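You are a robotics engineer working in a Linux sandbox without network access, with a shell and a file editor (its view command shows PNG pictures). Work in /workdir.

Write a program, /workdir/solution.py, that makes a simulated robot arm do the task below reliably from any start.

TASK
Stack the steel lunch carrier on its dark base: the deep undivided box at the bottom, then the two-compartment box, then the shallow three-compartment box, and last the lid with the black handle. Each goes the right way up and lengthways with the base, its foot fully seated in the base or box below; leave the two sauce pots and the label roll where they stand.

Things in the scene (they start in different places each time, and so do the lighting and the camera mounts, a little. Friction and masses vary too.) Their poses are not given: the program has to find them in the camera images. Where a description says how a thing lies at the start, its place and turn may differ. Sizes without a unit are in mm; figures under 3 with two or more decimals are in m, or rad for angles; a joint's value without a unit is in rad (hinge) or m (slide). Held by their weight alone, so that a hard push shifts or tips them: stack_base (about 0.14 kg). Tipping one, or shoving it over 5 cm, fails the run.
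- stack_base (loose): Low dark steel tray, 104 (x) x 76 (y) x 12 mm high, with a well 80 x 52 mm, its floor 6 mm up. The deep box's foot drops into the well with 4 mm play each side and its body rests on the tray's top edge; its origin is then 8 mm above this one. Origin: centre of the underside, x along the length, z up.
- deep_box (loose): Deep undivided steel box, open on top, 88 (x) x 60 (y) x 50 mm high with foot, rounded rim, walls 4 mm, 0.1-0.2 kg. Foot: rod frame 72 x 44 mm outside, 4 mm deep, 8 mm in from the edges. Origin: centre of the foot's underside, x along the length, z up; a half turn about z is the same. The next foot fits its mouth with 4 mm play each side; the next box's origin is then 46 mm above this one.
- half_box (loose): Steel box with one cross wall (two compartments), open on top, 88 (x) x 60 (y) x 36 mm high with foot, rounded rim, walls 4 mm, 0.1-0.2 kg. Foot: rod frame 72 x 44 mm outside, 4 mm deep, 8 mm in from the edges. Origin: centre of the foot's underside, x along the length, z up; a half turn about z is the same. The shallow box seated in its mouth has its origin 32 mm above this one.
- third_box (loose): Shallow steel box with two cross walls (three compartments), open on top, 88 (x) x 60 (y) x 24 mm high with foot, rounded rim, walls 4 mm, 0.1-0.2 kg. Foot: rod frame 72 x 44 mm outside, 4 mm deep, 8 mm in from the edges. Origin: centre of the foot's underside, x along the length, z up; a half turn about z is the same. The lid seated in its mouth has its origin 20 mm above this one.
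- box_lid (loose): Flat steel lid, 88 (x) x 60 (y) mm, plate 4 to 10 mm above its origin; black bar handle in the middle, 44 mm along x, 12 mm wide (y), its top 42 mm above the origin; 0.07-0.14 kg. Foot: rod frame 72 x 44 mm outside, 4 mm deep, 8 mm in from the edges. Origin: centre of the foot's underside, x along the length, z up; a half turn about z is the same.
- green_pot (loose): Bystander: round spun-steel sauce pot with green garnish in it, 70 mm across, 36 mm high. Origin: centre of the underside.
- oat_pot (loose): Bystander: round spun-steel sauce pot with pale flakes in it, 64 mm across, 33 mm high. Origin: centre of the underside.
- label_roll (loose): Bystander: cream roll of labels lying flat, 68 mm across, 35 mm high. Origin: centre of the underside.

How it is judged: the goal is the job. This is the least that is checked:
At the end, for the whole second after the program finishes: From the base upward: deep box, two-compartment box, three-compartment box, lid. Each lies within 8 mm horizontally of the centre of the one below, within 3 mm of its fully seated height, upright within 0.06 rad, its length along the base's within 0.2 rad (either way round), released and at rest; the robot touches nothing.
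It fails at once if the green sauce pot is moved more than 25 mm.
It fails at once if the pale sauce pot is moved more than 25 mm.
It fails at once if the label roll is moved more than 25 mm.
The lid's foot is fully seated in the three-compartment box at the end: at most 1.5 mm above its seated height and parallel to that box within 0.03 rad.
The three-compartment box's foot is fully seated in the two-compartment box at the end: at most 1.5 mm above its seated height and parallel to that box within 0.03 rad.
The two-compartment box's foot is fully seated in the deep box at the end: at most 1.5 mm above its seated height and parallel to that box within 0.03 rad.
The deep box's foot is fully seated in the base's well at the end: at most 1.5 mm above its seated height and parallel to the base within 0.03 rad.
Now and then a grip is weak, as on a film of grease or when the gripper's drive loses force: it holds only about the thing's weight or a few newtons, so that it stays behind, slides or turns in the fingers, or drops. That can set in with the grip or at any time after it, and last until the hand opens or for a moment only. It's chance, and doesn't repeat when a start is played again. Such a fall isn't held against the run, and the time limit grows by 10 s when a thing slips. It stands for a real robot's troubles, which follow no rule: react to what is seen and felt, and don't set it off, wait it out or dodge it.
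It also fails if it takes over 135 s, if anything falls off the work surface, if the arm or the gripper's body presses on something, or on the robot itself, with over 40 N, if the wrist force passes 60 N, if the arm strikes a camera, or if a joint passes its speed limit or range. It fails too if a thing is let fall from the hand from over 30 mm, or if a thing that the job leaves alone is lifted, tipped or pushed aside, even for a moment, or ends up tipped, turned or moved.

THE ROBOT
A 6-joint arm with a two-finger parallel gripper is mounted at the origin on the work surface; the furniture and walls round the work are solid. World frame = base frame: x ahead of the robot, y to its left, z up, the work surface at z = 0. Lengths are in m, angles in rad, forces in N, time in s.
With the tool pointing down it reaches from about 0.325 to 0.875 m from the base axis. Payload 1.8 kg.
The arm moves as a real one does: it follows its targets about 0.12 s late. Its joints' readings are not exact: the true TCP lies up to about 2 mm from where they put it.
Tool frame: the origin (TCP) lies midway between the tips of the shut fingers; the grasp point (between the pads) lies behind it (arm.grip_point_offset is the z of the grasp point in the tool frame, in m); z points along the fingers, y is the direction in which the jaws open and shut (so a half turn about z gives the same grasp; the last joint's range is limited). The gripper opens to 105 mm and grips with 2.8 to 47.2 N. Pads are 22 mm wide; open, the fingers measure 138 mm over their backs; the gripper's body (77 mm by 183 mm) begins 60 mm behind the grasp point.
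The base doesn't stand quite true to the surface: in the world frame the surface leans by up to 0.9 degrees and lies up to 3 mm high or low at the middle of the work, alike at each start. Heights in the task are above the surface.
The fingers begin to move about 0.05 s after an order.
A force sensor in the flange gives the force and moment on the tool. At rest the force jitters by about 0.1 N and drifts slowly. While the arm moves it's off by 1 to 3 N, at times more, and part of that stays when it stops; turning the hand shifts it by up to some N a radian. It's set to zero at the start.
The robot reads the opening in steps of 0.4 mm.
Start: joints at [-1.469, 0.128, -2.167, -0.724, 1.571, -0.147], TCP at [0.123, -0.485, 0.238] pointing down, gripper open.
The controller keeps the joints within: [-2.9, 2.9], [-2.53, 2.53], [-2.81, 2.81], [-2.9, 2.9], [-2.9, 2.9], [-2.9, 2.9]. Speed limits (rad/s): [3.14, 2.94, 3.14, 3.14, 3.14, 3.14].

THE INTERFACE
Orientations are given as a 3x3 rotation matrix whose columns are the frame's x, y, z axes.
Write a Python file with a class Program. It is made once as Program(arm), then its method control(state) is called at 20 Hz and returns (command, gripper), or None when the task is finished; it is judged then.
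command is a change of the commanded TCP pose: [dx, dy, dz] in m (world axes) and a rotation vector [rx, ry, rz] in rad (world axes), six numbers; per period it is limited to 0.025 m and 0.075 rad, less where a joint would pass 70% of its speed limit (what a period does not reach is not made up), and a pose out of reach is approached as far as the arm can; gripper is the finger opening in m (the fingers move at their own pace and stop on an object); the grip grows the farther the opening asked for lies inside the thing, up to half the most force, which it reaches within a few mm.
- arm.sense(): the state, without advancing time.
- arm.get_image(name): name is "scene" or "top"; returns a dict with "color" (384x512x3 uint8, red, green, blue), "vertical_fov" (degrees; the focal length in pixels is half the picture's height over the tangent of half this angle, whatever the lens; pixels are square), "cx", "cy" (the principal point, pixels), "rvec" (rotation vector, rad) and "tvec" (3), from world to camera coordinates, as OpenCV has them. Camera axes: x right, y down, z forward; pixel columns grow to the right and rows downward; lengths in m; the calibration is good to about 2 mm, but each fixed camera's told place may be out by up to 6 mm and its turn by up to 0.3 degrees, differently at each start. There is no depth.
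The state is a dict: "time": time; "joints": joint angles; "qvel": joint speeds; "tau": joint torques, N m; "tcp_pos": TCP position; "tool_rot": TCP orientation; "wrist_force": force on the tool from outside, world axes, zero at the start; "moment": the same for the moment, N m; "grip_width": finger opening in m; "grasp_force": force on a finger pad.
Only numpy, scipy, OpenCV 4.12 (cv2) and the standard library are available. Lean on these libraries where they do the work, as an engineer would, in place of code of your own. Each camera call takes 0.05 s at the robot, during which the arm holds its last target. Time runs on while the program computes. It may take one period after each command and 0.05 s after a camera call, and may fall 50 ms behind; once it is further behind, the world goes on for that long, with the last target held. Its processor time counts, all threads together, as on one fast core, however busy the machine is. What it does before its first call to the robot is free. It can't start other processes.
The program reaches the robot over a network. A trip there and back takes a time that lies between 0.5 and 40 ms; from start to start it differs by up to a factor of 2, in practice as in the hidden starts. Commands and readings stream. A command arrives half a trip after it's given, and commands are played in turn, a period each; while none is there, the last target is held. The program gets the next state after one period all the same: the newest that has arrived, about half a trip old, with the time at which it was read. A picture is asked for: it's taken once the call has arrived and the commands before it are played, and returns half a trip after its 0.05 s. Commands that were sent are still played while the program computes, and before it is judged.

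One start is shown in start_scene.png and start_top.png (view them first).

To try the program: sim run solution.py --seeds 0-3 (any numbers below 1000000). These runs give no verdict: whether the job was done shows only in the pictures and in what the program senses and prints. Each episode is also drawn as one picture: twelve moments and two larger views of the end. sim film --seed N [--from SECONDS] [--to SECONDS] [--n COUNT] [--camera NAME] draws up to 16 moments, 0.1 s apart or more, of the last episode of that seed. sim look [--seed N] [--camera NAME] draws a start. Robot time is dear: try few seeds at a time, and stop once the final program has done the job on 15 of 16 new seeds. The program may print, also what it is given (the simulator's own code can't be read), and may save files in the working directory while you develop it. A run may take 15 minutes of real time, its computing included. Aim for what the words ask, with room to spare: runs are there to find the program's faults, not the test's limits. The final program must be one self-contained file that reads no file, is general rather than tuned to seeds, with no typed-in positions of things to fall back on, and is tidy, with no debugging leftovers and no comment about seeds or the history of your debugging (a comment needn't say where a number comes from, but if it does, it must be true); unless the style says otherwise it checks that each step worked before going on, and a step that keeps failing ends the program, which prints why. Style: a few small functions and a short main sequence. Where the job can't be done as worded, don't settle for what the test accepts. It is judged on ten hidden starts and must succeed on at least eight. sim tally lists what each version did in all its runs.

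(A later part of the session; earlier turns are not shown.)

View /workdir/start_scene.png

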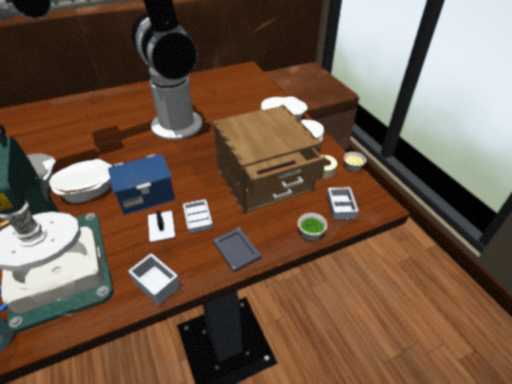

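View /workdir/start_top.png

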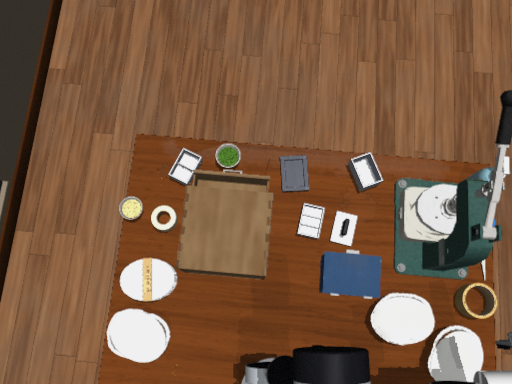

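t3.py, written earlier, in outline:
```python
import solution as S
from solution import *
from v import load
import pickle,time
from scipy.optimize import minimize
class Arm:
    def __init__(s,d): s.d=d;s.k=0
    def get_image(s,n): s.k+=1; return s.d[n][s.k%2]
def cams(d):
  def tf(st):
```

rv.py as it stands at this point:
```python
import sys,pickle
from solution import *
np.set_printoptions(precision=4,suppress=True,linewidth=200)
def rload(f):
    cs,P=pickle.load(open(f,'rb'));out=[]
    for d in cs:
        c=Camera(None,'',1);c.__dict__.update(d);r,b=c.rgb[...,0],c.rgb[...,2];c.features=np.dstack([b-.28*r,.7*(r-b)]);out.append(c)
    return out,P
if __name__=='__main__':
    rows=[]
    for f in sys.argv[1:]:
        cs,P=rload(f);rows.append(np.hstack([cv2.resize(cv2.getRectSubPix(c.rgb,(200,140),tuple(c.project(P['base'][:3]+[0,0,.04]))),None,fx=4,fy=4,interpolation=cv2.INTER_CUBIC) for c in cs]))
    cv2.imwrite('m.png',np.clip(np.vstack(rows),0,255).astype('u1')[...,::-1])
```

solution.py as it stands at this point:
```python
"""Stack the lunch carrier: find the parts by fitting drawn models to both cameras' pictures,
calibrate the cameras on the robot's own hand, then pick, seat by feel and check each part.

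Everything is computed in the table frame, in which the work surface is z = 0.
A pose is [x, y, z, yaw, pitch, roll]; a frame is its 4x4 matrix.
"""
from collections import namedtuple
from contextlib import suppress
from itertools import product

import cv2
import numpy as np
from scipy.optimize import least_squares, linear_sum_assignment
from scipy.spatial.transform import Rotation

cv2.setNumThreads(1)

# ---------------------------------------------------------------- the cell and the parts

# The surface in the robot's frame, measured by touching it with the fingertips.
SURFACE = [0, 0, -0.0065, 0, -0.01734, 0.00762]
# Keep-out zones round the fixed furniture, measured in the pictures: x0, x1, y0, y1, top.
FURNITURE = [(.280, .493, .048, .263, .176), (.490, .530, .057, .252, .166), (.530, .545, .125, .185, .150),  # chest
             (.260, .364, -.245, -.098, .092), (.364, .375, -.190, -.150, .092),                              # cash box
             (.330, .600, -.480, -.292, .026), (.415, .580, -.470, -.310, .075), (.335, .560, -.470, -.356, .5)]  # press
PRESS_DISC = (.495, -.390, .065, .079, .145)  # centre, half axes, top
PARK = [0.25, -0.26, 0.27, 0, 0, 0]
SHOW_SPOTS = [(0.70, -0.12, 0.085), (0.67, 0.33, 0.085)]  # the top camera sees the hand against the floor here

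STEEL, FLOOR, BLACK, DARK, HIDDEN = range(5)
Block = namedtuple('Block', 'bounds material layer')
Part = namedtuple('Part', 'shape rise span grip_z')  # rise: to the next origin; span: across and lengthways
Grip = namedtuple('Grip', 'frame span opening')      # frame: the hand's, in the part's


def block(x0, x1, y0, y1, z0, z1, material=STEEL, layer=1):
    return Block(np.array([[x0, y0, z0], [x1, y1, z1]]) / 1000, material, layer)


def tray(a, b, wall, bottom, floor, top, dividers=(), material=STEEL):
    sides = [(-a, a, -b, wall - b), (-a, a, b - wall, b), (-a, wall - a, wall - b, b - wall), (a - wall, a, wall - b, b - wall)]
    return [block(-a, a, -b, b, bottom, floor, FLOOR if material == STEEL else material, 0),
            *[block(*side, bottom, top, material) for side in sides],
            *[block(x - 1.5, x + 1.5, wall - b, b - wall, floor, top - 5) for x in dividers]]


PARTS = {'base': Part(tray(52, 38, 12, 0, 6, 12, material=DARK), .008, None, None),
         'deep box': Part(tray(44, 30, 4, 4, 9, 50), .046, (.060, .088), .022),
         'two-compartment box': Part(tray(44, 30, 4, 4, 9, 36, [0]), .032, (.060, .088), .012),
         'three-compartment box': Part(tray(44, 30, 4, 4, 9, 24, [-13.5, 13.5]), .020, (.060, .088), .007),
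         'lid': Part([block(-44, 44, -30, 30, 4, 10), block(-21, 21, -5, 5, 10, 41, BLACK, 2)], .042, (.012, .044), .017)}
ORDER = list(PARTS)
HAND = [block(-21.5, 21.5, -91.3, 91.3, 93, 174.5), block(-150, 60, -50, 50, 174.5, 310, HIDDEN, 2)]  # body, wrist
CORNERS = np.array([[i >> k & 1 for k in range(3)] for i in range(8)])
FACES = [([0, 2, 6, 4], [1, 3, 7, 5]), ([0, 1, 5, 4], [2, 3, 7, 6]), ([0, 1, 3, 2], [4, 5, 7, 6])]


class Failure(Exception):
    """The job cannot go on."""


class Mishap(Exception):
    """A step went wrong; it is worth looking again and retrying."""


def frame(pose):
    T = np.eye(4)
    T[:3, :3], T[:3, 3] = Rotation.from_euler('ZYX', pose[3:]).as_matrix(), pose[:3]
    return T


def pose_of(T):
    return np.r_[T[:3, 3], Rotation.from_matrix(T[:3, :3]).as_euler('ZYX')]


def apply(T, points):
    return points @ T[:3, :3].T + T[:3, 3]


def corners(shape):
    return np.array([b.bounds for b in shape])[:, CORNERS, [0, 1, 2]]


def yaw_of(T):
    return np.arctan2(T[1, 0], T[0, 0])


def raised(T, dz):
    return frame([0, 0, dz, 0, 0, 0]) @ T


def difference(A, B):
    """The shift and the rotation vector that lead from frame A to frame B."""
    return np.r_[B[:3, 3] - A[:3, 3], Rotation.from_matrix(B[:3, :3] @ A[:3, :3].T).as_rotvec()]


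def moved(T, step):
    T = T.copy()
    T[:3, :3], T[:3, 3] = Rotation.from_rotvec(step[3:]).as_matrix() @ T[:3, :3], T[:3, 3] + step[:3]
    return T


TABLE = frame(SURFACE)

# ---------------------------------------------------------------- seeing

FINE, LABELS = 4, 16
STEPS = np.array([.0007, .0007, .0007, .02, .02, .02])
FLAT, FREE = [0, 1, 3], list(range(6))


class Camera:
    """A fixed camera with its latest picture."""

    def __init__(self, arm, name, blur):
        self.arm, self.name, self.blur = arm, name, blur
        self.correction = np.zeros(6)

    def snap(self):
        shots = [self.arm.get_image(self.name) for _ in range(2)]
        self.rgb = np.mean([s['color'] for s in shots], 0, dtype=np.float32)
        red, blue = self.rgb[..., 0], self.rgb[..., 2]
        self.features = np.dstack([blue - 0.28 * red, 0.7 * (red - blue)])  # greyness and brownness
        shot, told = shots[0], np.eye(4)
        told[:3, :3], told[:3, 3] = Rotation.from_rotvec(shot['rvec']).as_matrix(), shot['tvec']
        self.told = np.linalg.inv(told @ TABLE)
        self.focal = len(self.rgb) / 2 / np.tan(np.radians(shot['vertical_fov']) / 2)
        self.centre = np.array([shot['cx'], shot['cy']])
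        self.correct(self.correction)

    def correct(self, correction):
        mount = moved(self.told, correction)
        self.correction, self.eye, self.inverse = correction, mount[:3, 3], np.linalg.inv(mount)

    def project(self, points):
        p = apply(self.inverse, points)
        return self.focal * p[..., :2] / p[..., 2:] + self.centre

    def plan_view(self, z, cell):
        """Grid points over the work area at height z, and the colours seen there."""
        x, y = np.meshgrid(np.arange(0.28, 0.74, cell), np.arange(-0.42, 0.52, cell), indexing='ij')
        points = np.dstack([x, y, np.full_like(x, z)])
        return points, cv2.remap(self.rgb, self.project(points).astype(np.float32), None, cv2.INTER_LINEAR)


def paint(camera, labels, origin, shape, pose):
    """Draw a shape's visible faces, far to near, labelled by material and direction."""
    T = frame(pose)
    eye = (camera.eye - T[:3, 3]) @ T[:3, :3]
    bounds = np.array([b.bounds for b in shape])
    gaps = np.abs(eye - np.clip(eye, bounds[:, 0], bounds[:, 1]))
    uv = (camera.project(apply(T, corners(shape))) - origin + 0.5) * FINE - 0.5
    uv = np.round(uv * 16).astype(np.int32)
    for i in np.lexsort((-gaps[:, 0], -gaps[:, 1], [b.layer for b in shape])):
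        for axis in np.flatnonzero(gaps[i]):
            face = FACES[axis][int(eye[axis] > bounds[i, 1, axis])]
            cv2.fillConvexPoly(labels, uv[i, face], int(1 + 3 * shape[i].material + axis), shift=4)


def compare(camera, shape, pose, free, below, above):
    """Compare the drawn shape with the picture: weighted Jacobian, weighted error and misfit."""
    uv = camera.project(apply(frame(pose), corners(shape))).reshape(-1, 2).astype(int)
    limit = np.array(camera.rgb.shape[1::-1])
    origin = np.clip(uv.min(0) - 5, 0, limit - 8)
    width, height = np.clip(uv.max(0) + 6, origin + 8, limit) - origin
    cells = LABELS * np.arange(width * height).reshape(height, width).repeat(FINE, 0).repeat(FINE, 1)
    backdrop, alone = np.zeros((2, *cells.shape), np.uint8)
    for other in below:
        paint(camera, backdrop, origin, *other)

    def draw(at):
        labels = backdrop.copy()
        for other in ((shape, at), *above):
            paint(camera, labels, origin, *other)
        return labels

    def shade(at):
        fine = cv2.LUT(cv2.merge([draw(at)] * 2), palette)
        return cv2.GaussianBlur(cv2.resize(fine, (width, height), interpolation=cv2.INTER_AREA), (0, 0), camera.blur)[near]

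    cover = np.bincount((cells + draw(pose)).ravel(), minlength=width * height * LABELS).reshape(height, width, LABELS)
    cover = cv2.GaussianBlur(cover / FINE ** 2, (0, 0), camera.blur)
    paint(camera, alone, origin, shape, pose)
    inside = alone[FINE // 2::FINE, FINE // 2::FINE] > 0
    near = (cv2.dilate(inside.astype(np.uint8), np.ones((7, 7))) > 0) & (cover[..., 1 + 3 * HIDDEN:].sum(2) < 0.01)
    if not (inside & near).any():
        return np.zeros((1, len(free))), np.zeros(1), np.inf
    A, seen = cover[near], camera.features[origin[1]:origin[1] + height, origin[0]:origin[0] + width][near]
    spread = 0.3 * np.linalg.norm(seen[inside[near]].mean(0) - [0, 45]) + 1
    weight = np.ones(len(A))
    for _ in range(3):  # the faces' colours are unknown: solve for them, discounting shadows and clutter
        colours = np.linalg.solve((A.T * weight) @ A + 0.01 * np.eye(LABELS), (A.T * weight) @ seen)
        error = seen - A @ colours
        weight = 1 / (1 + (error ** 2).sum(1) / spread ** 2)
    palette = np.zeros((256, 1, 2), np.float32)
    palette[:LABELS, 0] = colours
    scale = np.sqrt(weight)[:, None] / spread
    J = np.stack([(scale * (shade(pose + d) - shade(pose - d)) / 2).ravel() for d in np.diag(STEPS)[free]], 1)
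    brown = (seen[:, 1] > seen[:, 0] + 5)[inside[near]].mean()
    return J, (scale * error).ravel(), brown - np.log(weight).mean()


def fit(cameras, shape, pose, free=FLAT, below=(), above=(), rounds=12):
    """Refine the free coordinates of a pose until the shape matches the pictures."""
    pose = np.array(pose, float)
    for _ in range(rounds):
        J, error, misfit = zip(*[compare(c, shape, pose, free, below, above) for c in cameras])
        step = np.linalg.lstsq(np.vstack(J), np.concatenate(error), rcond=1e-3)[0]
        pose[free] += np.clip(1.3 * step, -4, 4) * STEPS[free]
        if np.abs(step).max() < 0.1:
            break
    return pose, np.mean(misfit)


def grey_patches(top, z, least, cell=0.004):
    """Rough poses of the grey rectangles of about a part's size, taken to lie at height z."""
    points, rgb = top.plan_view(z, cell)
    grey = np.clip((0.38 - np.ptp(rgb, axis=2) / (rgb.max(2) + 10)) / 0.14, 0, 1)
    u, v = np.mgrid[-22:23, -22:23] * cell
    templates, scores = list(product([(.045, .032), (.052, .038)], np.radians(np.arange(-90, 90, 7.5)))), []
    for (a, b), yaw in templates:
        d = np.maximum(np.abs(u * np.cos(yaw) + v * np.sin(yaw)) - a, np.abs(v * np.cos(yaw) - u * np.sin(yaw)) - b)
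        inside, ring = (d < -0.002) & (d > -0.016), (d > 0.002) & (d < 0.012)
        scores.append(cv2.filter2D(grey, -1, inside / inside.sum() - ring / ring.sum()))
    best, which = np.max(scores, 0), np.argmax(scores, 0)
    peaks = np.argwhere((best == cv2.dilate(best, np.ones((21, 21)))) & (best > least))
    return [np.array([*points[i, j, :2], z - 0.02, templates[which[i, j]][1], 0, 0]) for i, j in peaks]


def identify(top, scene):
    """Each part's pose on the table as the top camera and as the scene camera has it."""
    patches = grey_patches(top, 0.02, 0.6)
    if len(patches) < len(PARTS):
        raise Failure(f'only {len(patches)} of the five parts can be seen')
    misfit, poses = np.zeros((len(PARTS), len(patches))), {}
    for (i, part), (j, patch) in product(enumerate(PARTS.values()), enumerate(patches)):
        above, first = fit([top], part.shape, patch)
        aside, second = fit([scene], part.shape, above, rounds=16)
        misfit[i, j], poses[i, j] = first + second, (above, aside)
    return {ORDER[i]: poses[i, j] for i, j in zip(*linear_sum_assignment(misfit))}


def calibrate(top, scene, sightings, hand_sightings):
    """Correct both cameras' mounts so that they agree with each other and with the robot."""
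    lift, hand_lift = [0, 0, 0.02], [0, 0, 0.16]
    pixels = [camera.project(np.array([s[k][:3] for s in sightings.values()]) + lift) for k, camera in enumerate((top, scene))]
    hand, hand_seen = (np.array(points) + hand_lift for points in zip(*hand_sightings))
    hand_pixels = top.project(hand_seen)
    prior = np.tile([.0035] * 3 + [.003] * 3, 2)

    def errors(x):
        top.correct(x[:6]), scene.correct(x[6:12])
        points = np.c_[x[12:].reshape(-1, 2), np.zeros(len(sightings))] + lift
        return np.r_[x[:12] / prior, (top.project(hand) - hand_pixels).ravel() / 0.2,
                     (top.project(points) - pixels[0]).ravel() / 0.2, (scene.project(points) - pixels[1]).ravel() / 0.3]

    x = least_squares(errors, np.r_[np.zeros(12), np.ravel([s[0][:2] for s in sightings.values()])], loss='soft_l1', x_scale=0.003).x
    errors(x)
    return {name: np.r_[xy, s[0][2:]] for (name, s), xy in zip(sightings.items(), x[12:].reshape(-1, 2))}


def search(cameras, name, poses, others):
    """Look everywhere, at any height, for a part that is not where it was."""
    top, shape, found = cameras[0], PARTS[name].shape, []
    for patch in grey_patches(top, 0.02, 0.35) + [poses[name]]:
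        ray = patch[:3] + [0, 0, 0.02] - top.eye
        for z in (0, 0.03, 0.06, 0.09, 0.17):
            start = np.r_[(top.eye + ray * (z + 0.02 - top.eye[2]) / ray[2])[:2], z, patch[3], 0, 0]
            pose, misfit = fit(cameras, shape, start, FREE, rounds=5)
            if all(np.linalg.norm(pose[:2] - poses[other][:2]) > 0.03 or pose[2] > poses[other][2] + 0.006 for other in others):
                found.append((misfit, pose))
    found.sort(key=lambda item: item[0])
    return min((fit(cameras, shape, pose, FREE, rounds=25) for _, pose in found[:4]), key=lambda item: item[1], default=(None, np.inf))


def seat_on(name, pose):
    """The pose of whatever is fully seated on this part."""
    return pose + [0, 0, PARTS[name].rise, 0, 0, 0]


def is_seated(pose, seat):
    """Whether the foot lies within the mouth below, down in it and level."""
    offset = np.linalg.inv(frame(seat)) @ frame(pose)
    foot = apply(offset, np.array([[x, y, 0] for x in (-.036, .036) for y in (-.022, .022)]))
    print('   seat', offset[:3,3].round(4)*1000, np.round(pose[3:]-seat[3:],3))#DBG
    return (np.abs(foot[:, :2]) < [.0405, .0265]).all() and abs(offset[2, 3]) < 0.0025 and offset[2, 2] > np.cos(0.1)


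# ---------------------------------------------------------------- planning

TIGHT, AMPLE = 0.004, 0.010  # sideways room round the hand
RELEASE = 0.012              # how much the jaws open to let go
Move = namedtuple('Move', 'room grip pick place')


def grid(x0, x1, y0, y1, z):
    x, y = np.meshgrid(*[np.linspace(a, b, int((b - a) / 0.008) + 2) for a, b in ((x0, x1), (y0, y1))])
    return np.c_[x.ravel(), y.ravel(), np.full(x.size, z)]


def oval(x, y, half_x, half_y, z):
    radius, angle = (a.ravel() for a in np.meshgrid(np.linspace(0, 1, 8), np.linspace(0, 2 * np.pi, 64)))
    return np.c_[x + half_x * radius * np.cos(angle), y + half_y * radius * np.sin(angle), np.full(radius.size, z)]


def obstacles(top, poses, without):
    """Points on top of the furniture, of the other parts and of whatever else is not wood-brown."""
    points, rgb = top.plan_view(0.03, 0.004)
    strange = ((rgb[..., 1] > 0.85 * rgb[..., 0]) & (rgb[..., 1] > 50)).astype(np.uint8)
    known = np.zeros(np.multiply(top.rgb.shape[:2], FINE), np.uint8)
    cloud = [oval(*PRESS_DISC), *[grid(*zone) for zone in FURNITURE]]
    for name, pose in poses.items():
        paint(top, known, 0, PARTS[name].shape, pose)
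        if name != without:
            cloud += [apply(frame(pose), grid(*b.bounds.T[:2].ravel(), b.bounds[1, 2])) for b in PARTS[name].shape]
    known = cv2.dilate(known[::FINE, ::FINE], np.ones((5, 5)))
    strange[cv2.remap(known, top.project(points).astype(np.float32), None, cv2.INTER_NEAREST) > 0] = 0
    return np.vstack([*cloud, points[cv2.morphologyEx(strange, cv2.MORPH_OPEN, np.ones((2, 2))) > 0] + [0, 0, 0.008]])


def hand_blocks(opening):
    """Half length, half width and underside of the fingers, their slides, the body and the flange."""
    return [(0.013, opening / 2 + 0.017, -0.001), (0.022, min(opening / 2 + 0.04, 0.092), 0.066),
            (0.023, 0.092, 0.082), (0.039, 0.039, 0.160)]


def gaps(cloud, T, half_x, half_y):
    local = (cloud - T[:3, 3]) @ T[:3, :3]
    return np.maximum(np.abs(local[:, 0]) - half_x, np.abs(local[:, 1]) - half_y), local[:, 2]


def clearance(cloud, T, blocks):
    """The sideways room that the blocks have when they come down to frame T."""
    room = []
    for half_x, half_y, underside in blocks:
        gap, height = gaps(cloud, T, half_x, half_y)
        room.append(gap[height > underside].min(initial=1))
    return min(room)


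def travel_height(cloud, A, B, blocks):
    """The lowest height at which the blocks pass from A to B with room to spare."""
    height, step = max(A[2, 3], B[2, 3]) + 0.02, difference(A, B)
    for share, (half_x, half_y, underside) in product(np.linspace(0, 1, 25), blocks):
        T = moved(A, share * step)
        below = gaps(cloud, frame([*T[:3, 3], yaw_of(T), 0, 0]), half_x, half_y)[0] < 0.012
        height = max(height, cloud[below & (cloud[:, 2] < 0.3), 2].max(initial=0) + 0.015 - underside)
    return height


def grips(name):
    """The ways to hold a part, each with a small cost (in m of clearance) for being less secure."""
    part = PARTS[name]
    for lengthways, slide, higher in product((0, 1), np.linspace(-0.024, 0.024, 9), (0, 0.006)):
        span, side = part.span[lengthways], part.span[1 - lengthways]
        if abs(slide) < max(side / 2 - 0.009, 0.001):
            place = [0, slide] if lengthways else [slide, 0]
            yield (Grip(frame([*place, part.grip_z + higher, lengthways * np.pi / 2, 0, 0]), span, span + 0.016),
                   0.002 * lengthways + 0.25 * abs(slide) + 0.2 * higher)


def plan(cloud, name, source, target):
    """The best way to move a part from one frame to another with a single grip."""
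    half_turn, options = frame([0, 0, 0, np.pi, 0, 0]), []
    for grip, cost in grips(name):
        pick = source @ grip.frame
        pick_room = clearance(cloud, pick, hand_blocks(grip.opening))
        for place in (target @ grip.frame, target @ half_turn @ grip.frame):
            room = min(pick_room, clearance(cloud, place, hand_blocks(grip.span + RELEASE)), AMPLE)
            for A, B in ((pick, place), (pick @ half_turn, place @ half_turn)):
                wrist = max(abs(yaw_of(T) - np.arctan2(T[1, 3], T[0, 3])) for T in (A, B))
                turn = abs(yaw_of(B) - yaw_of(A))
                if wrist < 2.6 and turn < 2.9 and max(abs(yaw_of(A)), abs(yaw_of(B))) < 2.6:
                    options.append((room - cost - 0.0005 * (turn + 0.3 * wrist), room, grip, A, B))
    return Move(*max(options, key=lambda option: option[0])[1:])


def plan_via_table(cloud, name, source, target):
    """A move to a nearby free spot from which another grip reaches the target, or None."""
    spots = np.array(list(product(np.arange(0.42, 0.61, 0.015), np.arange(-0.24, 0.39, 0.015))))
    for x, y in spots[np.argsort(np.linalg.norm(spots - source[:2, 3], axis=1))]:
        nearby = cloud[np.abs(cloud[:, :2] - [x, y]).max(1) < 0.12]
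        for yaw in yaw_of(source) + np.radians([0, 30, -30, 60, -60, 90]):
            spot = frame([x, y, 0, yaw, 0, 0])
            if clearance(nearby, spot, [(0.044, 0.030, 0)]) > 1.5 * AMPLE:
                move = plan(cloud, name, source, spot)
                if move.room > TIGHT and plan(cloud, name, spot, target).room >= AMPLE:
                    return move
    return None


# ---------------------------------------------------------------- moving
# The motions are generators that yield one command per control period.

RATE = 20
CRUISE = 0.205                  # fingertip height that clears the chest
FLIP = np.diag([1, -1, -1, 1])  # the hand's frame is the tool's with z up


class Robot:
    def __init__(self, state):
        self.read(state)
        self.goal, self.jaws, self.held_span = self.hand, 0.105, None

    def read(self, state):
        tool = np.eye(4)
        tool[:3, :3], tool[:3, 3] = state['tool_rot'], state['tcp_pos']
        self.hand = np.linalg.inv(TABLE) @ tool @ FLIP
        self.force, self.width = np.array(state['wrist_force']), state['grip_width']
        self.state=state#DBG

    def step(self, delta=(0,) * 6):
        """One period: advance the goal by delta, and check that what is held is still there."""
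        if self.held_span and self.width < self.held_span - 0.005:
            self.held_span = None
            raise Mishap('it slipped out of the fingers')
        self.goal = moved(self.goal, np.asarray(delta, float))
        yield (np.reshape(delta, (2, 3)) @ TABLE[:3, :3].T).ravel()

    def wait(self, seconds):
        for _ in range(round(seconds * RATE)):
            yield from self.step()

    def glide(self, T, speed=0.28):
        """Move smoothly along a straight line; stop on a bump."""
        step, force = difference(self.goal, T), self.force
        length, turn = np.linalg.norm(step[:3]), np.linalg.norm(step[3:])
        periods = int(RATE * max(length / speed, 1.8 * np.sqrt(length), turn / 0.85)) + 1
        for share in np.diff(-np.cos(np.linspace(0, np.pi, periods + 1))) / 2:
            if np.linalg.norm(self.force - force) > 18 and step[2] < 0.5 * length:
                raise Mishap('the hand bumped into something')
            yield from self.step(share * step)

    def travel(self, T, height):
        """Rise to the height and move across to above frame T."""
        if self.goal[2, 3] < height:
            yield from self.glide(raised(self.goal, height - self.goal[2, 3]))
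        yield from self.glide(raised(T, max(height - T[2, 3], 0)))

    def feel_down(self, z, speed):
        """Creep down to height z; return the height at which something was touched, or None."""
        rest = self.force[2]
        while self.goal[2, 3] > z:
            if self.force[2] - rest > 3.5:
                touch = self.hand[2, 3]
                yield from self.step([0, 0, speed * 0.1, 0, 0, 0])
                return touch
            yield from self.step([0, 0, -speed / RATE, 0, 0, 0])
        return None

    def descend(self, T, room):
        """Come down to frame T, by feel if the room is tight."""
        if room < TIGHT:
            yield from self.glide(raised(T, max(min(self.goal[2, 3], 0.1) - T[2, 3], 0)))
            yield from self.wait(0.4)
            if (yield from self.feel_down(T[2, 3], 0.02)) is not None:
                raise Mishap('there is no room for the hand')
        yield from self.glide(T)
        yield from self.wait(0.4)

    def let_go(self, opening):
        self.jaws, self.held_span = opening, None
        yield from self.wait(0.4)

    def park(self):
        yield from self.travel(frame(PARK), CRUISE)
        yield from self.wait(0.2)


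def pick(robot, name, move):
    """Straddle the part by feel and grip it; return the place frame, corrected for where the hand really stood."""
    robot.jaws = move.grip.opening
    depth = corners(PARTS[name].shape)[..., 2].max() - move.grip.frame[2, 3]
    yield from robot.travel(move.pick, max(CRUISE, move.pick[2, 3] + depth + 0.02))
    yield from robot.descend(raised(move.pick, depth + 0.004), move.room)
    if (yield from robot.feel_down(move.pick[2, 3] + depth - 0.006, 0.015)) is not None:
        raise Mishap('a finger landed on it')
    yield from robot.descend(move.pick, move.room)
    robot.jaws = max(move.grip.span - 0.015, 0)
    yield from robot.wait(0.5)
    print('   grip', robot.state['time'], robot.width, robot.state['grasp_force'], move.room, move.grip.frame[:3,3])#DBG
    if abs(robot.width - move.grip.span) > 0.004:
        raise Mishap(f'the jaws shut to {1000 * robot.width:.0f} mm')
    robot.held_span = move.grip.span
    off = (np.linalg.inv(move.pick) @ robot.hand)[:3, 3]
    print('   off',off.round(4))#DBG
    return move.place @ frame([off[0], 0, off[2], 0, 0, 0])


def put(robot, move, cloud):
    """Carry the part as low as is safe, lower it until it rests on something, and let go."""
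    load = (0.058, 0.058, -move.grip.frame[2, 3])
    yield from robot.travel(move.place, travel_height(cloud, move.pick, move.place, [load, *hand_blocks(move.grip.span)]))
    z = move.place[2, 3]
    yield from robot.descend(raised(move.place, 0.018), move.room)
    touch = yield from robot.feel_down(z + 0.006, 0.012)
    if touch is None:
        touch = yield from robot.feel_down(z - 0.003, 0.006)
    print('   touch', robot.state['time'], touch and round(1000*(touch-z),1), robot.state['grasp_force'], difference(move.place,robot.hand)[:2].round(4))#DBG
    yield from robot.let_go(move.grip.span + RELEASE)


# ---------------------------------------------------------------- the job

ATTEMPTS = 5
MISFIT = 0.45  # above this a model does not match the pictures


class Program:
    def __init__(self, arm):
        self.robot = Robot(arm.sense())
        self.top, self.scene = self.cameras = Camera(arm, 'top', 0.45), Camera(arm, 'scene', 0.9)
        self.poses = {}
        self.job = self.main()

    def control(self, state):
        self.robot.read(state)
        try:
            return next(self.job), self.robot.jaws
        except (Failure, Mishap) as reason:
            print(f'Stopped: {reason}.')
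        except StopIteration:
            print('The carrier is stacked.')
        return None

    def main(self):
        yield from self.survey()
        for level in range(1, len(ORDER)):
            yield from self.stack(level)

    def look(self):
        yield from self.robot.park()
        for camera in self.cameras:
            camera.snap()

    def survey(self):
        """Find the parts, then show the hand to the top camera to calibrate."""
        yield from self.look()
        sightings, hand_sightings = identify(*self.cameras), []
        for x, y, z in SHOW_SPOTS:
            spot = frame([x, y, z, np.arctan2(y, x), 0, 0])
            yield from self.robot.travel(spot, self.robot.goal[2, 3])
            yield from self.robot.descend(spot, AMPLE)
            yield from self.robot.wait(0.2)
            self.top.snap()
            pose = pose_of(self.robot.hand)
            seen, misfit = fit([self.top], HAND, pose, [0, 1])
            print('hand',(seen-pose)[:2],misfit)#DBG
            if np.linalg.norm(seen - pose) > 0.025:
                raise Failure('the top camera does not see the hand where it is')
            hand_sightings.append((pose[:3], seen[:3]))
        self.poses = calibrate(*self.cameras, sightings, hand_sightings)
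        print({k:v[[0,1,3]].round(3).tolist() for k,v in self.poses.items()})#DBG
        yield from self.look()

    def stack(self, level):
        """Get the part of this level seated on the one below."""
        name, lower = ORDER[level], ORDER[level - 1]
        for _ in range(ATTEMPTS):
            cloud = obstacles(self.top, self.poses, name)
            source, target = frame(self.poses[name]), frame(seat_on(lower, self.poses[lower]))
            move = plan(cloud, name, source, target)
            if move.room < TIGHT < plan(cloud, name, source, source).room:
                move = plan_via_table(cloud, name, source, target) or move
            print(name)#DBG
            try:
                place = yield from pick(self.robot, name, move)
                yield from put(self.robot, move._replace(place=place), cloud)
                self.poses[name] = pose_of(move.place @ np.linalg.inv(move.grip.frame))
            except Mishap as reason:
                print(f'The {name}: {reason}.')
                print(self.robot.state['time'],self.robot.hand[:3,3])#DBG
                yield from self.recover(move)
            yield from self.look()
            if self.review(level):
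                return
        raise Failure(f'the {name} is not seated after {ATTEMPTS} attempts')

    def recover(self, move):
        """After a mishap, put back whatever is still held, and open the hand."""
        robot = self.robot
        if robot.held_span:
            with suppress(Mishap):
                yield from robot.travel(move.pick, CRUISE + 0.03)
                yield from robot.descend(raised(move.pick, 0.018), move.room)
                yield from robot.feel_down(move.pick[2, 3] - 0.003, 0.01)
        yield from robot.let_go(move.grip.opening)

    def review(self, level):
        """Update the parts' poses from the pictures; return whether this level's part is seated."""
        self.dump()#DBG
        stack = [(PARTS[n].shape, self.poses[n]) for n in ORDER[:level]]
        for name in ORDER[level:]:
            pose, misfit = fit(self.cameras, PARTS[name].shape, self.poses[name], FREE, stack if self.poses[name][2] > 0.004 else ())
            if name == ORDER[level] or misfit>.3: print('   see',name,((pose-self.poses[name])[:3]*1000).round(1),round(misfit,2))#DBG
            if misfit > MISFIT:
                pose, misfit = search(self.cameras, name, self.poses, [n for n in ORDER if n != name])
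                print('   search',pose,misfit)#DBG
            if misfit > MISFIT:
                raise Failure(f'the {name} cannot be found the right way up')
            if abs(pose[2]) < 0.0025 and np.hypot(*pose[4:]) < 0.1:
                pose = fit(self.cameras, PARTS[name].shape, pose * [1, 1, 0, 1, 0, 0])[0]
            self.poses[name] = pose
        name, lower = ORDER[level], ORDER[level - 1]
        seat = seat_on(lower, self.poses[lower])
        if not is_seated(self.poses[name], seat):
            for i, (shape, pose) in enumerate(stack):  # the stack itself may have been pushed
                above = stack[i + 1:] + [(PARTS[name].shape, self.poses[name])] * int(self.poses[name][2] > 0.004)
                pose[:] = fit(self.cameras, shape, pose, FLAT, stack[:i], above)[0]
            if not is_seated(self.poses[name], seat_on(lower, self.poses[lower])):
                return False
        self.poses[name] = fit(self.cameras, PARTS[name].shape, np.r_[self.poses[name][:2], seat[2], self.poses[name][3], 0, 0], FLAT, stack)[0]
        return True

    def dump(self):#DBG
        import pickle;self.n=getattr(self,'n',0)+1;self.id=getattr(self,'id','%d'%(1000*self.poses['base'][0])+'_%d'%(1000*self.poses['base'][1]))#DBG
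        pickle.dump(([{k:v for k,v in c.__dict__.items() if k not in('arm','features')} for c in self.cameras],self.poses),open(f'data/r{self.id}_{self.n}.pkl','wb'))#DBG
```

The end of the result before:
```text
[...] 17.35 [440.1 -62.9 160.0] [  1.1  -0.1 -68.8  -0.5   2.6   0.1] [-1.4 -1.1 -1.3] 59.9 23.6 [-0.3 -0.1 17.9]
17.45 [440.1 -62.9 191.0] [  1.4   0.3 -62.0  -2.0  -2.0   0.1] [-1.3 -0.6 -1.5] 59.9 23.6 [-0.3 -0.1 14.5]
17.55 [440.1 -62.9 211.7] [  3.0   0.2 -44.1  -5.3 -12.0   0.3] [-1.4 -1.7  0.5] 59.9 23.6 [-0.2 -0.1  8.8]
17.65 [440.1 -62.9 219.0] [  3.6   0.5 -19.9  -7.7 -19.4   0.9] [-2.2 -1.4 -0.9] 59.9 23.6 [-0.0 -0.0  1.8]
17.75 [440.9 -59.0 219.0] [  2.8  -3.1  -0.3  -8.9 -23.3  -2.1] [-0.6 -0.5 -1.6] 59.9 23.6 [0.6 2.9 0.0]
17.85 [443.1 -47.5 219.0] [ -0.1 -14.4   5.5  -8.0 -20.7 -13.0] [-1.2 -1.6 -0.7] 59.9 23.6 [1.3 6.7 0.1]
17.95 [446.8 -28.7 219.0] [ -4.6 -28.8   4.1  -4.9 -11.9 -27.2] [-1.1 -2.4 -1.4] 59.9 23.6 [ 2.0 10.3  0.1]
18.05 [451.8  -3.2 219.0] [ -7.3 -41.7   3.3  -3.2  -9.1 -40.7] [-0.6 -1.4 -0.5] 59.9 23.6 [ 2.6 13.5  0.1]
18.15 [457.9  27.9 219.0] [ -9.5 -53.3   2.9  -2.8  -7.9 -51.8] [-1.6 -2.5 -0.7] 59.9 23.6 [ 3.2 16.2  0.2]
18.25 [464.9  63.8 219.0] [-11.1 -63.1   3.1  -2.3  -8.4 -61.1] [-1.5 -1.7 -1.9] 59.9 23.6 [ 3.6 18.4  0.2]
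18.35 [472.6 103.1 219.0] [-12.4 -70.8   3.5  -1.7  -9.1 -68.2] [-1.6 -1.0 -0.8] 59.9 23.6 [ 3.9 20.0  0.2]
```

```bash
cd /workdir; python3 - <<'E'
s=open('solution.py').read()
def rep(a,b):
    global s
    assert a in s,a
    s=s.replace(a,b)
def between(a,b,new):
    global s
    i=s.index(a);j=s.index(b,i) if b else len(s);s=s[:i]+new+s[j:]
rep("from scipy.optimize","from scipy.ndimage import gaussian_filter1d, maximum_filter1d\nfrom scipy.optimize")
rep("PARK = [0.25, -0.26, 0.27, 0, 0, 0]","LANE = 0.605  # x of the low way past the front of the chest\nPARK = [0.255, -0.24, 0.27, 0, 0, 0]")
rep("spread = 0.3 * np.linalg.norm(seen[inside[near]].mean(0) - [0, 45]) + 1","spread = 0.3 * np.linalg.norm(seen[inside[near]].mean(0) - np.median(seen[~inside[near]], 0)) + 1")
rep("    if not (inside & near).any():","    if not (inside & near).any() or inside[near].all():")
between("def search(","def seat_on",'''def follow(cameras, name, pose, poses, rounds=12):
    """Fit a part in all six coordinates, in front of any others that it may be resting on."""
    under = [(PARTS[other].shape, at) for other, at in sorted(poses.items(), key=lambda item: item[1][2])
             if other != name and at[2] < pose[2] - 0.004 and np.linalg.norm(at[:2] - pose[:2]) < 0.06]
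    return fit(cameras, PARTS[name].shape, pose, FREE, under, rounds=rounds)


def search(cameras, name, poses):
    """Look everywhere, at any height, for a part that is not where it was expected."""
    top, found = cameras[0], []

    def possible(pose):
        apart = all(np.linalg.norm(pose[:2] - at[:2]) > 0.04 or pose[2] > at[2] + 0.006 for other, at in poses.items() if other != name)
        return apart and clearance(furniture(), frame(pose), [(0.03, 0.02, 0.015)]) > 0

    for patch in grey_patches(top, 0.02, 0.35) + [poses[name]]:
        ray = patch[:3] + [0, 0, 0.02] - top.eye
        for z in (0, 0.02, 0.04, 0.06, 0.085, 0.11, 0.172):
            start = np.r_[(top.eye + ray * (z + 0.02 - top.eye[2]) / ray[2])[:2], z, patch[3], 0, 0]
            if possible(start):
                found.append(follow(cameras, name, start, poses, rounds=5))
    found = [follow(cameras, name, pose, poses, rounds=25) for pose, _ in sorted(found, key=lambda item: item[1])[:5]]
    return min((item for item in found if possible(item[0])), key=lambda item: item[1], default=(None, np.inf))


''')
rep('''def obstacles(top''','''@cache
def furniture():
    return np.vstack([oval(*PRESS_DISC), *[grid(*zone) for zone in FURNITURE]])


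def obstacles(top''')
rep("from itertools","from functools import cache\nfrom itertools")
rep("cloud = [oval(*PRESS_DISC), *[grid(*zone) for zone in FURNITURE]]","cloud = [furniture()]")
between("def travel_height(","def grips(",'''def shares(length, turn, speed):
    """The share of a move that is done after each period, starting and ending gently."""
    periods = int(RATE * max(length / speed, 2 * np.sqrt(length), turn / 0.85)) + 1
    return (1 - np.cos(np.linspace(0, np.pi, periods + 1))) / 2


def low_path(cloud, A, B, blocks, via):
    """One frame per period from above A to above B, keeping the blocks just clear of everything."""
    points, turn = np.array([A[:2, 3], *via, B[:2, 3]]), difference(A, B) * [0, 0, 0, 1, 1, 1]
    along = np.r_[0, np.cumsum(np.linalg.norm(np.diff(points, axis=0), axis=1))]
    done = np.pad(shares(along[-1], np.linalg.norm(turn), 0.22), 4, 'edge')
    xy = gaussian_filter1d(np.stack([np.interp(done * along[-1], along, c) for c in points.T], 1), 1.5, axis=0, mode='nearest')
    path, low = [moved(A, np.r_[p - A[:2, 3], 0, share * turn[3:]]) for p, share in zip(xy, done)], cloud[cloud[:, 2] < 0.3]
    need = np.zeros(len(path))
    for (i, T), (half_x, half_y, underside) in product(enumerate(path), blocks):
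        under = gaps(low, frame([*T[:3, 3], yaw_of(T), 0, 0]), half_x, half_y)[0] < 0.012
        need[i] = max(need[i], low[under, 2].max(initial=0) + 0.02 - underside)
    index = np.arange(len(path))
    ramps = (maximum_filter1d(need, 7) - 0.006 * np.abs(index[:, None] - index)).max(1)
    return [raised(T, z - T[2, 3]) for T, z in zip(path, gaussian_filter1d(ramps, 2, mode='nearest'))]


def carry_path(cloud, A, B, grip):
    """The straight way or the way past the front of the chest, whichever keeps the load lower."""
    load = np.abs(apply(np.linalg.inv(grip.frame), corners(PARTS['deep box'].shape))[..., :2]).max((0, 1))
    blocks = [(*load, -grip.frame[2, 3]), *hand_blocks(grip.span)]
    paths = [low_path(cloud, A, B, blocks, via) for via in ([], [(LANE, A[1, 3]), (LANE, B[1, 3])])]
    return min(paths, key=lambda path: sum(T[2, 3] ** 2 for T in path))


''')
rep("Move = namedtuple('Move', 'room grip pick place')","RATE = 20                    # control periods per second\nMove = namedtuple('Move', 'room grip pick place target')")
rep("RATE = 20\nCRUISE = 0.205                  # fingertip height that clears the chest","CRUISE = 0.24                   # fingertip height that clears the chest and a part on it")
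rep("room, grip, A, B))","room, grip, A, B, target))")
between("    def glide(","    def travel(",'''    def follow(self, path):
        """Pass through one frame per period; stop on a bump, unless rising away from it."""
        force = self.force
        for T in path:
            step = difference(self.goal, T)
            if np.linalg.norm(self.force - force) > 18 and step[2] < 0.9 * np.linalg.norm(step[:3]):
                raise Mishap('the hand bumped into something')
            yield from self.step(step)

    def glide(self, T):
        """Move smoothly along a straight line."""
        step = difference(self.goal, T)
        done = shares(np.linalg.norm(step[:3]), np.linalg.norm(step[3:]), 0.28)
        yield from self.follow([moved(self.goal, share * step) for share in done[1:]])

''')
rep('''        self.force, self.width = np.array(state['wrist_force']), state['grip_width']''','''        self.force, self.width, self.squeeze = np.array(state['wrist_force']), state['grip_width'], state['grasp_force']''')
rep("max(CRUISE, move.pick[2, 3] + depth + 0.02)","CRUISE")
rep('''    off = (np.linalg.inv(move.pick) @ robot.hand)[:3, 3]
    print('   off',off.round(4))#DBG
''','''    off = (np.linalg.inv(move.pick) @ robot.hand)[:3, 3]
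    yield from robot.glide(raised(move.pick, 0.015))
    if robot.squeeze < FIRM:
        raise Mishap('the grip is weak')
''')
rep("Straddle the part by feel and grip it; return","Straddle the part, grip and lift it; return")
rep("FLIP = ","FIRM = 16                       # N on a pad; a sound grip has about 23\nFLIP = ")
between("    load = (0.058","    print('   touch'",'''    path, z = carry_path(cloud, robot.goal, move.place, move.grip), move.place[2, 3]
    yield from robot.glide(path[0])
    yield from robot.follow(path)
    yield from robot.descend(raised(move.place, 0.022), move.room)
    touch = yield from robot.feel_down(z + 0.004, 0.012)
    if touch is None:
        touch = yield from robot.feel_down(z - 0.005, 0.006)
''')
between("    def stack(self","    def dump(",'''    def stack(self, level):
        """Get the part of this level seated on the one below."""
        name = ORDER[level]
        for _ in range(ATTEMPTS):
            cloud = obstacles(self.top, self.poses, name)
            move, aim = self.choose_move(level, cloud), None
            print(name)#DBG
            try:
                place = yield from pick(self.robot, name, move)
                yield from put(self.robot, move._replace(place=place), cloud)
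                self.poses[name] = aim = pose_of(move.target) + self.miss
            except Mishap as reason:
                print(f'The {name}: {reason}.')
                print(self.robot.state['time'],self.robot.hand[:3,3])#DBG
                yield from recover(self.robot, move, cloud)
            yield from self.look()
            self.dump()#DBG
            for loose in ORDER[level:]:
                self.locate(loose)
            if aim is not None and np.linalg.norm(self.poses[name][:2] - aim[:2]) < 0.01:
                self.miss[:2] += np.clip(0.5 * (self.poses[name] - aim)[:2], -0.002, 0.002)
            if self.confirm_seated(level):
                return
        raise Failure(f'the {name} is not seated after {ATTEMPTS} attempts')

    def seat(self, level):
        """The pose of this level's part when it is fully seated."""
        lower = ORDER[level - 1]
        return self.poses[lower] + [0, 0, PARTS[lower].rise, 0, 0, 0]

    def choose_move(self, level, cloud):
        """Straight to the stack if one grip fits both ends, else to a spot where it can be regripped."""
        name = ORDER[level]
        source, target = frame(self.poses[name] - self.miss), frame(self.seat(level) - self.miss)
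        if source[2, 2] < np.cos(0.6):
            raise Failure(f'the {name} has tipped over')
        move = plan(cloud, name, source, target)
        if move.room < TIGHT and move.room + 0.002 < plan(cloud, name, source, source).room:
            move = plan_via_table(cloud, name, source, target, min(move.room + 0.002, TIGHT)) or move
        if move.room < -TIGHT:
            raise Failure(f'there is no room to grip and place the {name}')
        return move

    def locate(self, name):
        """Update a loose part's pose from the pictures."""
        pose, misfit = follow(self.cameras, name, self.poses[name], self.poses)
        if pose[2]>.004 or misfit>.3: print('   see',name,((pose-self.poses[name])[:3]*1000).round(1),round(misfit,2))#DBG
        if misfit > DOUBTFUL:
            pose, misfit = min((pose, misfit), search(self.cameras, name, self.poses), key=lambda item: item[1])
            print('   search',pose,misfit)#DBG
        if misfit > MISMATCH:
            raise Failure(f'the {name} cannot be found the right way up')
        if abs(pose[2]) < 0.003 and np.hypot(*pose[4:]) < 0.1:
            pose = fit(self.cameras, PARTS[name].shape, pose * [1, 1, 0, 1, 0, 0])[0]
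        self.poses[name] = pose

    def confirm_seated(self, level):
        """Whether this level's part is seen seated; if not, allow for the stack having been pushed."""
        name = ORDER[level]
        shape, pose = PARTS[name].shape, self.poses[name]
        stack = [(PARTS[lower].shape, self.poses[lower]) for lower in ORDER[:level]]
        if not is_seated(pose, self.seat(level)):
            on_top = [(shape, pose)] if pose[2] > self.seat(level)[2] - 0.01 else []
            for i, (lower_shape, lower_pose) in enumerate(stack):
                lower_pose[:] = fit(self.cameras, lower_shape, lower_pose, FLAT, stack[:i], stack[i + 1:] + on_top)[0]
            if not is_seated(pose, self.seat(level)):
                return False
        self.poses[name] = fit(self.cameras, shape, [*pose[:2], self.seat(level)[2], pose[3], 0, 0], FLAT, stack)[0]
        return True

''')
between("def seat_on","def is_seated","")
rep("MISFIT = 0.45  # above this a model does not match the pictures","DOUBTFUL, MISMATCH = 0.35, 0.55  # misfits between a model and the pictures")
rep("        self.poses = {}\n","        self.poses = {}\n        self.miss = np.zeros(6)  # how far from the aim the cameras see parts land\n")
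rep("def plan_via_table(cloud, name, source, target):","def plan_via_table(cloud, name, source, target, least_room):")
rep("move.room > TIGHT and","move.room > least_room and")
rep('''

# ---------------------------------------------------------------- the job''','''

def recover(robot, move, cloud):
    """After a mishap, put back whatever is still held, and open the hand."""
    if robot.held_span:
        with suppress(Mishap):
            yield from put(robot, move._replace(place=move.pick), cloud)
    yield from robot.let_go(move.grip.opening)


# ---------------------------------------------------------------- the job''')
s=s.replace("def follow(cameras","def track(cameras").replace("follow(cameras,","track(cameras,").replace("follow(self.cameras","track(self.cameras")
open('solution.py','w').write(s)
E
cat > t7.py <<'E'
from t3 import *
from rv import rload
import glob
for f in sorted(glob.glob('data/r*.pkl')):
    cs,P=rload(f);print(f,[round(track(cs,n,P[n],P)[1],2) for n in ORDER])
cs,P=rload('data/r455_-99_2.pkl');t0=time.time();print(search(cs,ORDER[2],P),time.time()-t0)
out=pickle.load(open('poses.pkl','rb'));M=[];W=[]
for s,P in out.items():
    t,sc=cams(load(s));I=identify(t,sc);P=calibrate(t,sc,I,[(np.array([.7,y,.08]),)*2 for y in(-.1,.3)]);Q=dict(P);r=[]
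    M.append([track([t,sc],n,P[n],P)[1] for n in ORDER])
    assert all(np.abs(P[n]-out[s][n])[:2].max()<.003 for n in P),s
    if s>=12: continue
    for lo,n in zip(ORDER,ORDER[1:]):
        c=obstacles(t,Q,n);tg=Q[lo]+[0,0,PARTS[lo].rise,0,0,0]
        m=plan(c,n,frame(Q[n]),frame(tg));t0=time.time();p=carry_path(c,m.pick,m.place,m.grip);Q[n]=tg
        z=np.array([T[2,3] for T in p])-m.grip.frame[2,3];d=np.abs([difference(a,b) for a,b in zip(p,p[1:])]).max(0)
        r.append('%3d %3.0f %3.0f x%.2f t%.2f d%.3f %.3f'%(len(p),z.mean()*1000,z.max()*1000,max(T[0,3] for T in p),time.time()-t0,d[:3].max(),d[5]))
    print(s,' | '.join(r))
    Q=dict(P);Q['lid']=np.array([.5,.33,0,0,0,0]);Q['deep box']=Q['lid']
    t0=time.time();W.append((search([t,sc],'deep box',Q)[0]-P['deep box'],time.time()-t0))
print(np.sort(M,0)[-4:]);print(*W,sep='\n')
E
OMP_NUM_THREADS=1 python3 t7.py
```

```text
data/r430_-43_1.pkl [np.float64(0.57), np.float64(0.36), np.float64(0.1), np.float64(0.14), np.float64(0.14)]
data/r430_-43_2.pkl [np.float64(0.74), np.float64(0.92), np.float64(0.2), np.float64(0.13), np.float64(0.14)]
data/r430_-43_3.pkl [np.float64(0.75), np.float64(0.88), np.float64(0.2), np.float64(0.14), np.float64(0.14)]
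data/r430_-43_4.pkl [np.float64(0.71), np.float64(1.07), np.float64(0.98), np.float64(0.13), np.float64(0.14)]
data/r430_-43_5.pkl [np.float64(0.83), np.float64(1.49), np.float64(1.52), np.float64(0.5), np.float64(0.16)]
data/r455_-99_1.pkl [np.float64(0.66), np.float64(0.17), np.float64(0.1), np.float64(0.09), np.float64(0.05)]
data/r455_-99_2.pkl [np.float64(0.74), np.float64(1.02), np.float64(2.76), np.float64(0.09), np.float64(0.05)]
data/r480_-246_1.pkl [np.float64(0.65), np.float64(0.13), np.float64(0.11), np.float64(0.07), np.float64(0.03)]
data/r480_-246_2.pkl [np.float64(1.07), np.float64(0.91), np.float64(0.41), np.float64(0.07), np.float64(0.03)]
data/r480_-246_3.pkl [np.float64(1.48), np.float64(1.49), np.float64(1.16), np.float64(0.48), np.float64(0.03)]
data/r480_-246_4.pkl [np.float64(0.95), np.float64(1.67), np.float64(1.6), np.float64(1.15), np.float64(0.38)]
data/r529_394_1.pkl [np.float64(0.98), np.float64(0.28), np.float64(0.13), np.float64(0.07), np.float64(0.07)]
data/r529_394_2.pkl [np.float64(1.33), np.float64(1.51), np.float64(0.51), np.float64(0.07), np.float64(0.07)]
data/r529_394_3.pkl [np.float64(1.41), np.float64(1.88), np.float64(1.31), np.float64(0.39), np.float64(0.07)]
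data/r529_394_4.pkl [np.float64(1.29), np.float64(1.93), np.float64(1.64), np.float64(1.0), np.float64(0.21)]
data/r575_-28_1.pkl [np.float64(0.72), np.float64(0.11), np.float64(0.07), np.float64(0.05), np.float64(0.07)]
data/r575_-28_2.pkl [np.float64(1.15), np.float64(1.09), np.float64(0.09), np.float64(0.06), np.float64(0.07)]
data/r575_-28_3.pkl [np.float64(1.45), np.float64(1.25), np.float64(0.66), np.float64(0.08), np.float64(0.06)]
data/r575_-28_4.pkl [np.float64(1.25), np.float64(1.94), np.float64(1.62), np.float64(0.57), np.float64(0.12)]
data/r609_-220_1.pkl [np.float64(0.81), np.float64(0.1), np.float64(0.07), np.float64(0.06), np.float64(0.07)]
data/r609_-220_2.pkl [np.float64(1.12), np.float64(1.05), np.float64(0.09), np.float64(0.06), np.float64(0.07)]
data/r609_-220_3.pkl [np.float64(1.29), np.float64(1.44), np.float64(0.83), np.float64(0.1), np.float64(0.07)]
data/r609_-220_4.pkl [np.float64(1.05), np.float64(1.62), np.float64(1.54), np.float64(0.62), np.float64(0.08)]
(array([ 0.4525, -0.0995,  0.0543, -0.4374,  0.0106, -0.0223]), np.float64(0.2773936590443167)) 3.665309429168701
0  26  29  32 x0.61 t0.03 d0.013 0.064 |  29  61  78 x0.61 t0.03 d0.016 0.002 |  26 102 110 x0.61 t0.03 d0.012 0.009 |  70 121 170 x0.61 t0.06 d0.017 0.015
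1  32  37  44 x0.57 t0.04 d0.014 0.039 |  54 136 175 x0.60 t0.05 d0.017 0.014 |  28 105 110 x0.57 t0.03 d0.008 0.066 |  27 118 130 x0.60 t0.03 d0.013 0.063
2  26  29  32 x0.56 t0.03 d0.012 0.007 |  27  67  78 x0.48 t0.04 d0.015 0.013 |  67 111 169 x0.60 t0.05 d0.017 0.013 |  24 125 130 x0.57 t0.03 d0.014 0.016
3  28  54  61 x0.58 t0.03 d0.014 0.053 |  84 111 175 x0.60 t0.07 d0.017 0.003 |  24 105 110 x0.61 t0.02 d0.012 0.051 |  24 123 130 x0.47 t0.03 d0.013 0.051
4  26  41  56 x0.56 t0.03 d0.012 0.001 |  25 142 165 x0.44 t0.04 d0.014 0.046 |  26 102 110 x0.61 t0.03 d0.014 0.044 |  72  77 130 x0.60 t0.06 d0.017 0.013
5  73  94 170 x0.60 t0.06 d0.017 0.011 |  56 118 170 x0.60 t0.05 d0.017 0.001 |  71  74 110 x0.60 t0.06 d0.017 0.013 |  88 114 170 x0.60 t0.08 d0.017 0.006
6  58 120 170 x0.60 t0.05 d0.017 0.001 |  60  59  92 x0.60 t0.05 d0.017 0.013 |  59 165 196 x0.57 t0.06 d0.017 0.014 |  42  95 130 x0.61 t0.04 d0.017 0.008
7  25  29  32 x0.59 t0.02 d0.013 0.064 |  24  69  78 x0.59 t0.02 d0.013 0.012 |  53 133 170 x0.60 t0.05 d0.017 0.009 |  33 122 130 x0.59 t0.03 d0.007 0.065
8  54  40  58 x0.60 t0.04 d0.017 0.024 |  68  96 159 x0.60 t0.06 d0.017 0.019 |  79  76 110 x0.60 t0.06 d0.017 0.011 |  62 120 170 x0.60 t0.05 d0.017 0.004
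9  28  30  32 x0.60 t0.02 d0.014 0.025 |  32  77  91 x0.60 t0.04 d0.014 0.042 |  26  95 110 x0.60 t0.03 d0.016 0.000 |  46 130 170 x0.60 t0.04 d0.017 0.002
10  26  53  58 x0.57 t0.03 d0.011 0.063 |  28  62  78 x0.59 t0.03 d0.012 0.016 |  75 112 170 x0.60 t0.07 d0.017 0.018 |  31 122 130 x0.45 t0.04 d0.009 0.064
11  25  28  32 x0.47 t0.04 d0.014 0.011 |  64 115 175 x0.60 t0.05 d0.017 0.020 |  37  83 110 x0.60 t0.03 d0.016 0.054 |  26 122 130 x0.60 t0.03 d0.015 0.039
[[0.2117 0.1985 0.1863 0.1413 0.1772]
 [0.2252 0.2141 0.2152 0.1435 0.1792]
 [0.2829 0.2375 0.2192 0.1499 0.1855]
 [0.2911 0.2713 0.2658 0.1716 0.3823]]
(array([-0.0007, -0.001 ,  0.0002, -0.001 ,  0.0251, -0.022 ]), 4.275895833969116)
(array([-0.0013,  0.0019,  0.0004, -0.0059,  0.0396,  0.0394]), 4.024595499038696)
(array([ 0.0003, -0.0008, -0.0003, -0.0016, -0.0197, -0.0171]), 4.109528303146362)
(array([-0.0006, -0.0003, -0.    ,  0.0043,  0.0104, -0.015 ]), 4.39659309387207)
(array([-0.0013, -0.0009, -0.0005,  0.0031,  0.0225, -0.0333]), 4.175428867340088)
(array([ 0.0001,  0.0009,  0.0002, -0.0014,  0.0138,  0.015 ]), 4.035607099533081)
(array([-0.0011,  0.    , -0.0001,  0.0002,  0.028 , -0.0036]), 4.623803615570068)
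(array([-0.0011,  0.0001,  0.0008, -0.0095,  0.03  ,  0.0104]), 4.380605459213257)
(array([-0.0006, -0.0004, -0.0003,  0.0044,  0.0088, -0.0132]), 3.6425058841705322)
(array([-0.0017,  0.0003, -0.0004, -0.0016,  0.0288,  0.0283]), 4.307074308395386)
(array([ 0.    ,  0.0004, -0.0005,  0.0006, -0.0047,  0.0132]), 4.34281325340271)
(array([-0.0003, -0.0004,  0.0002, -0.    ,  0.0034, -0.0169]), 4.306375503540039)
```

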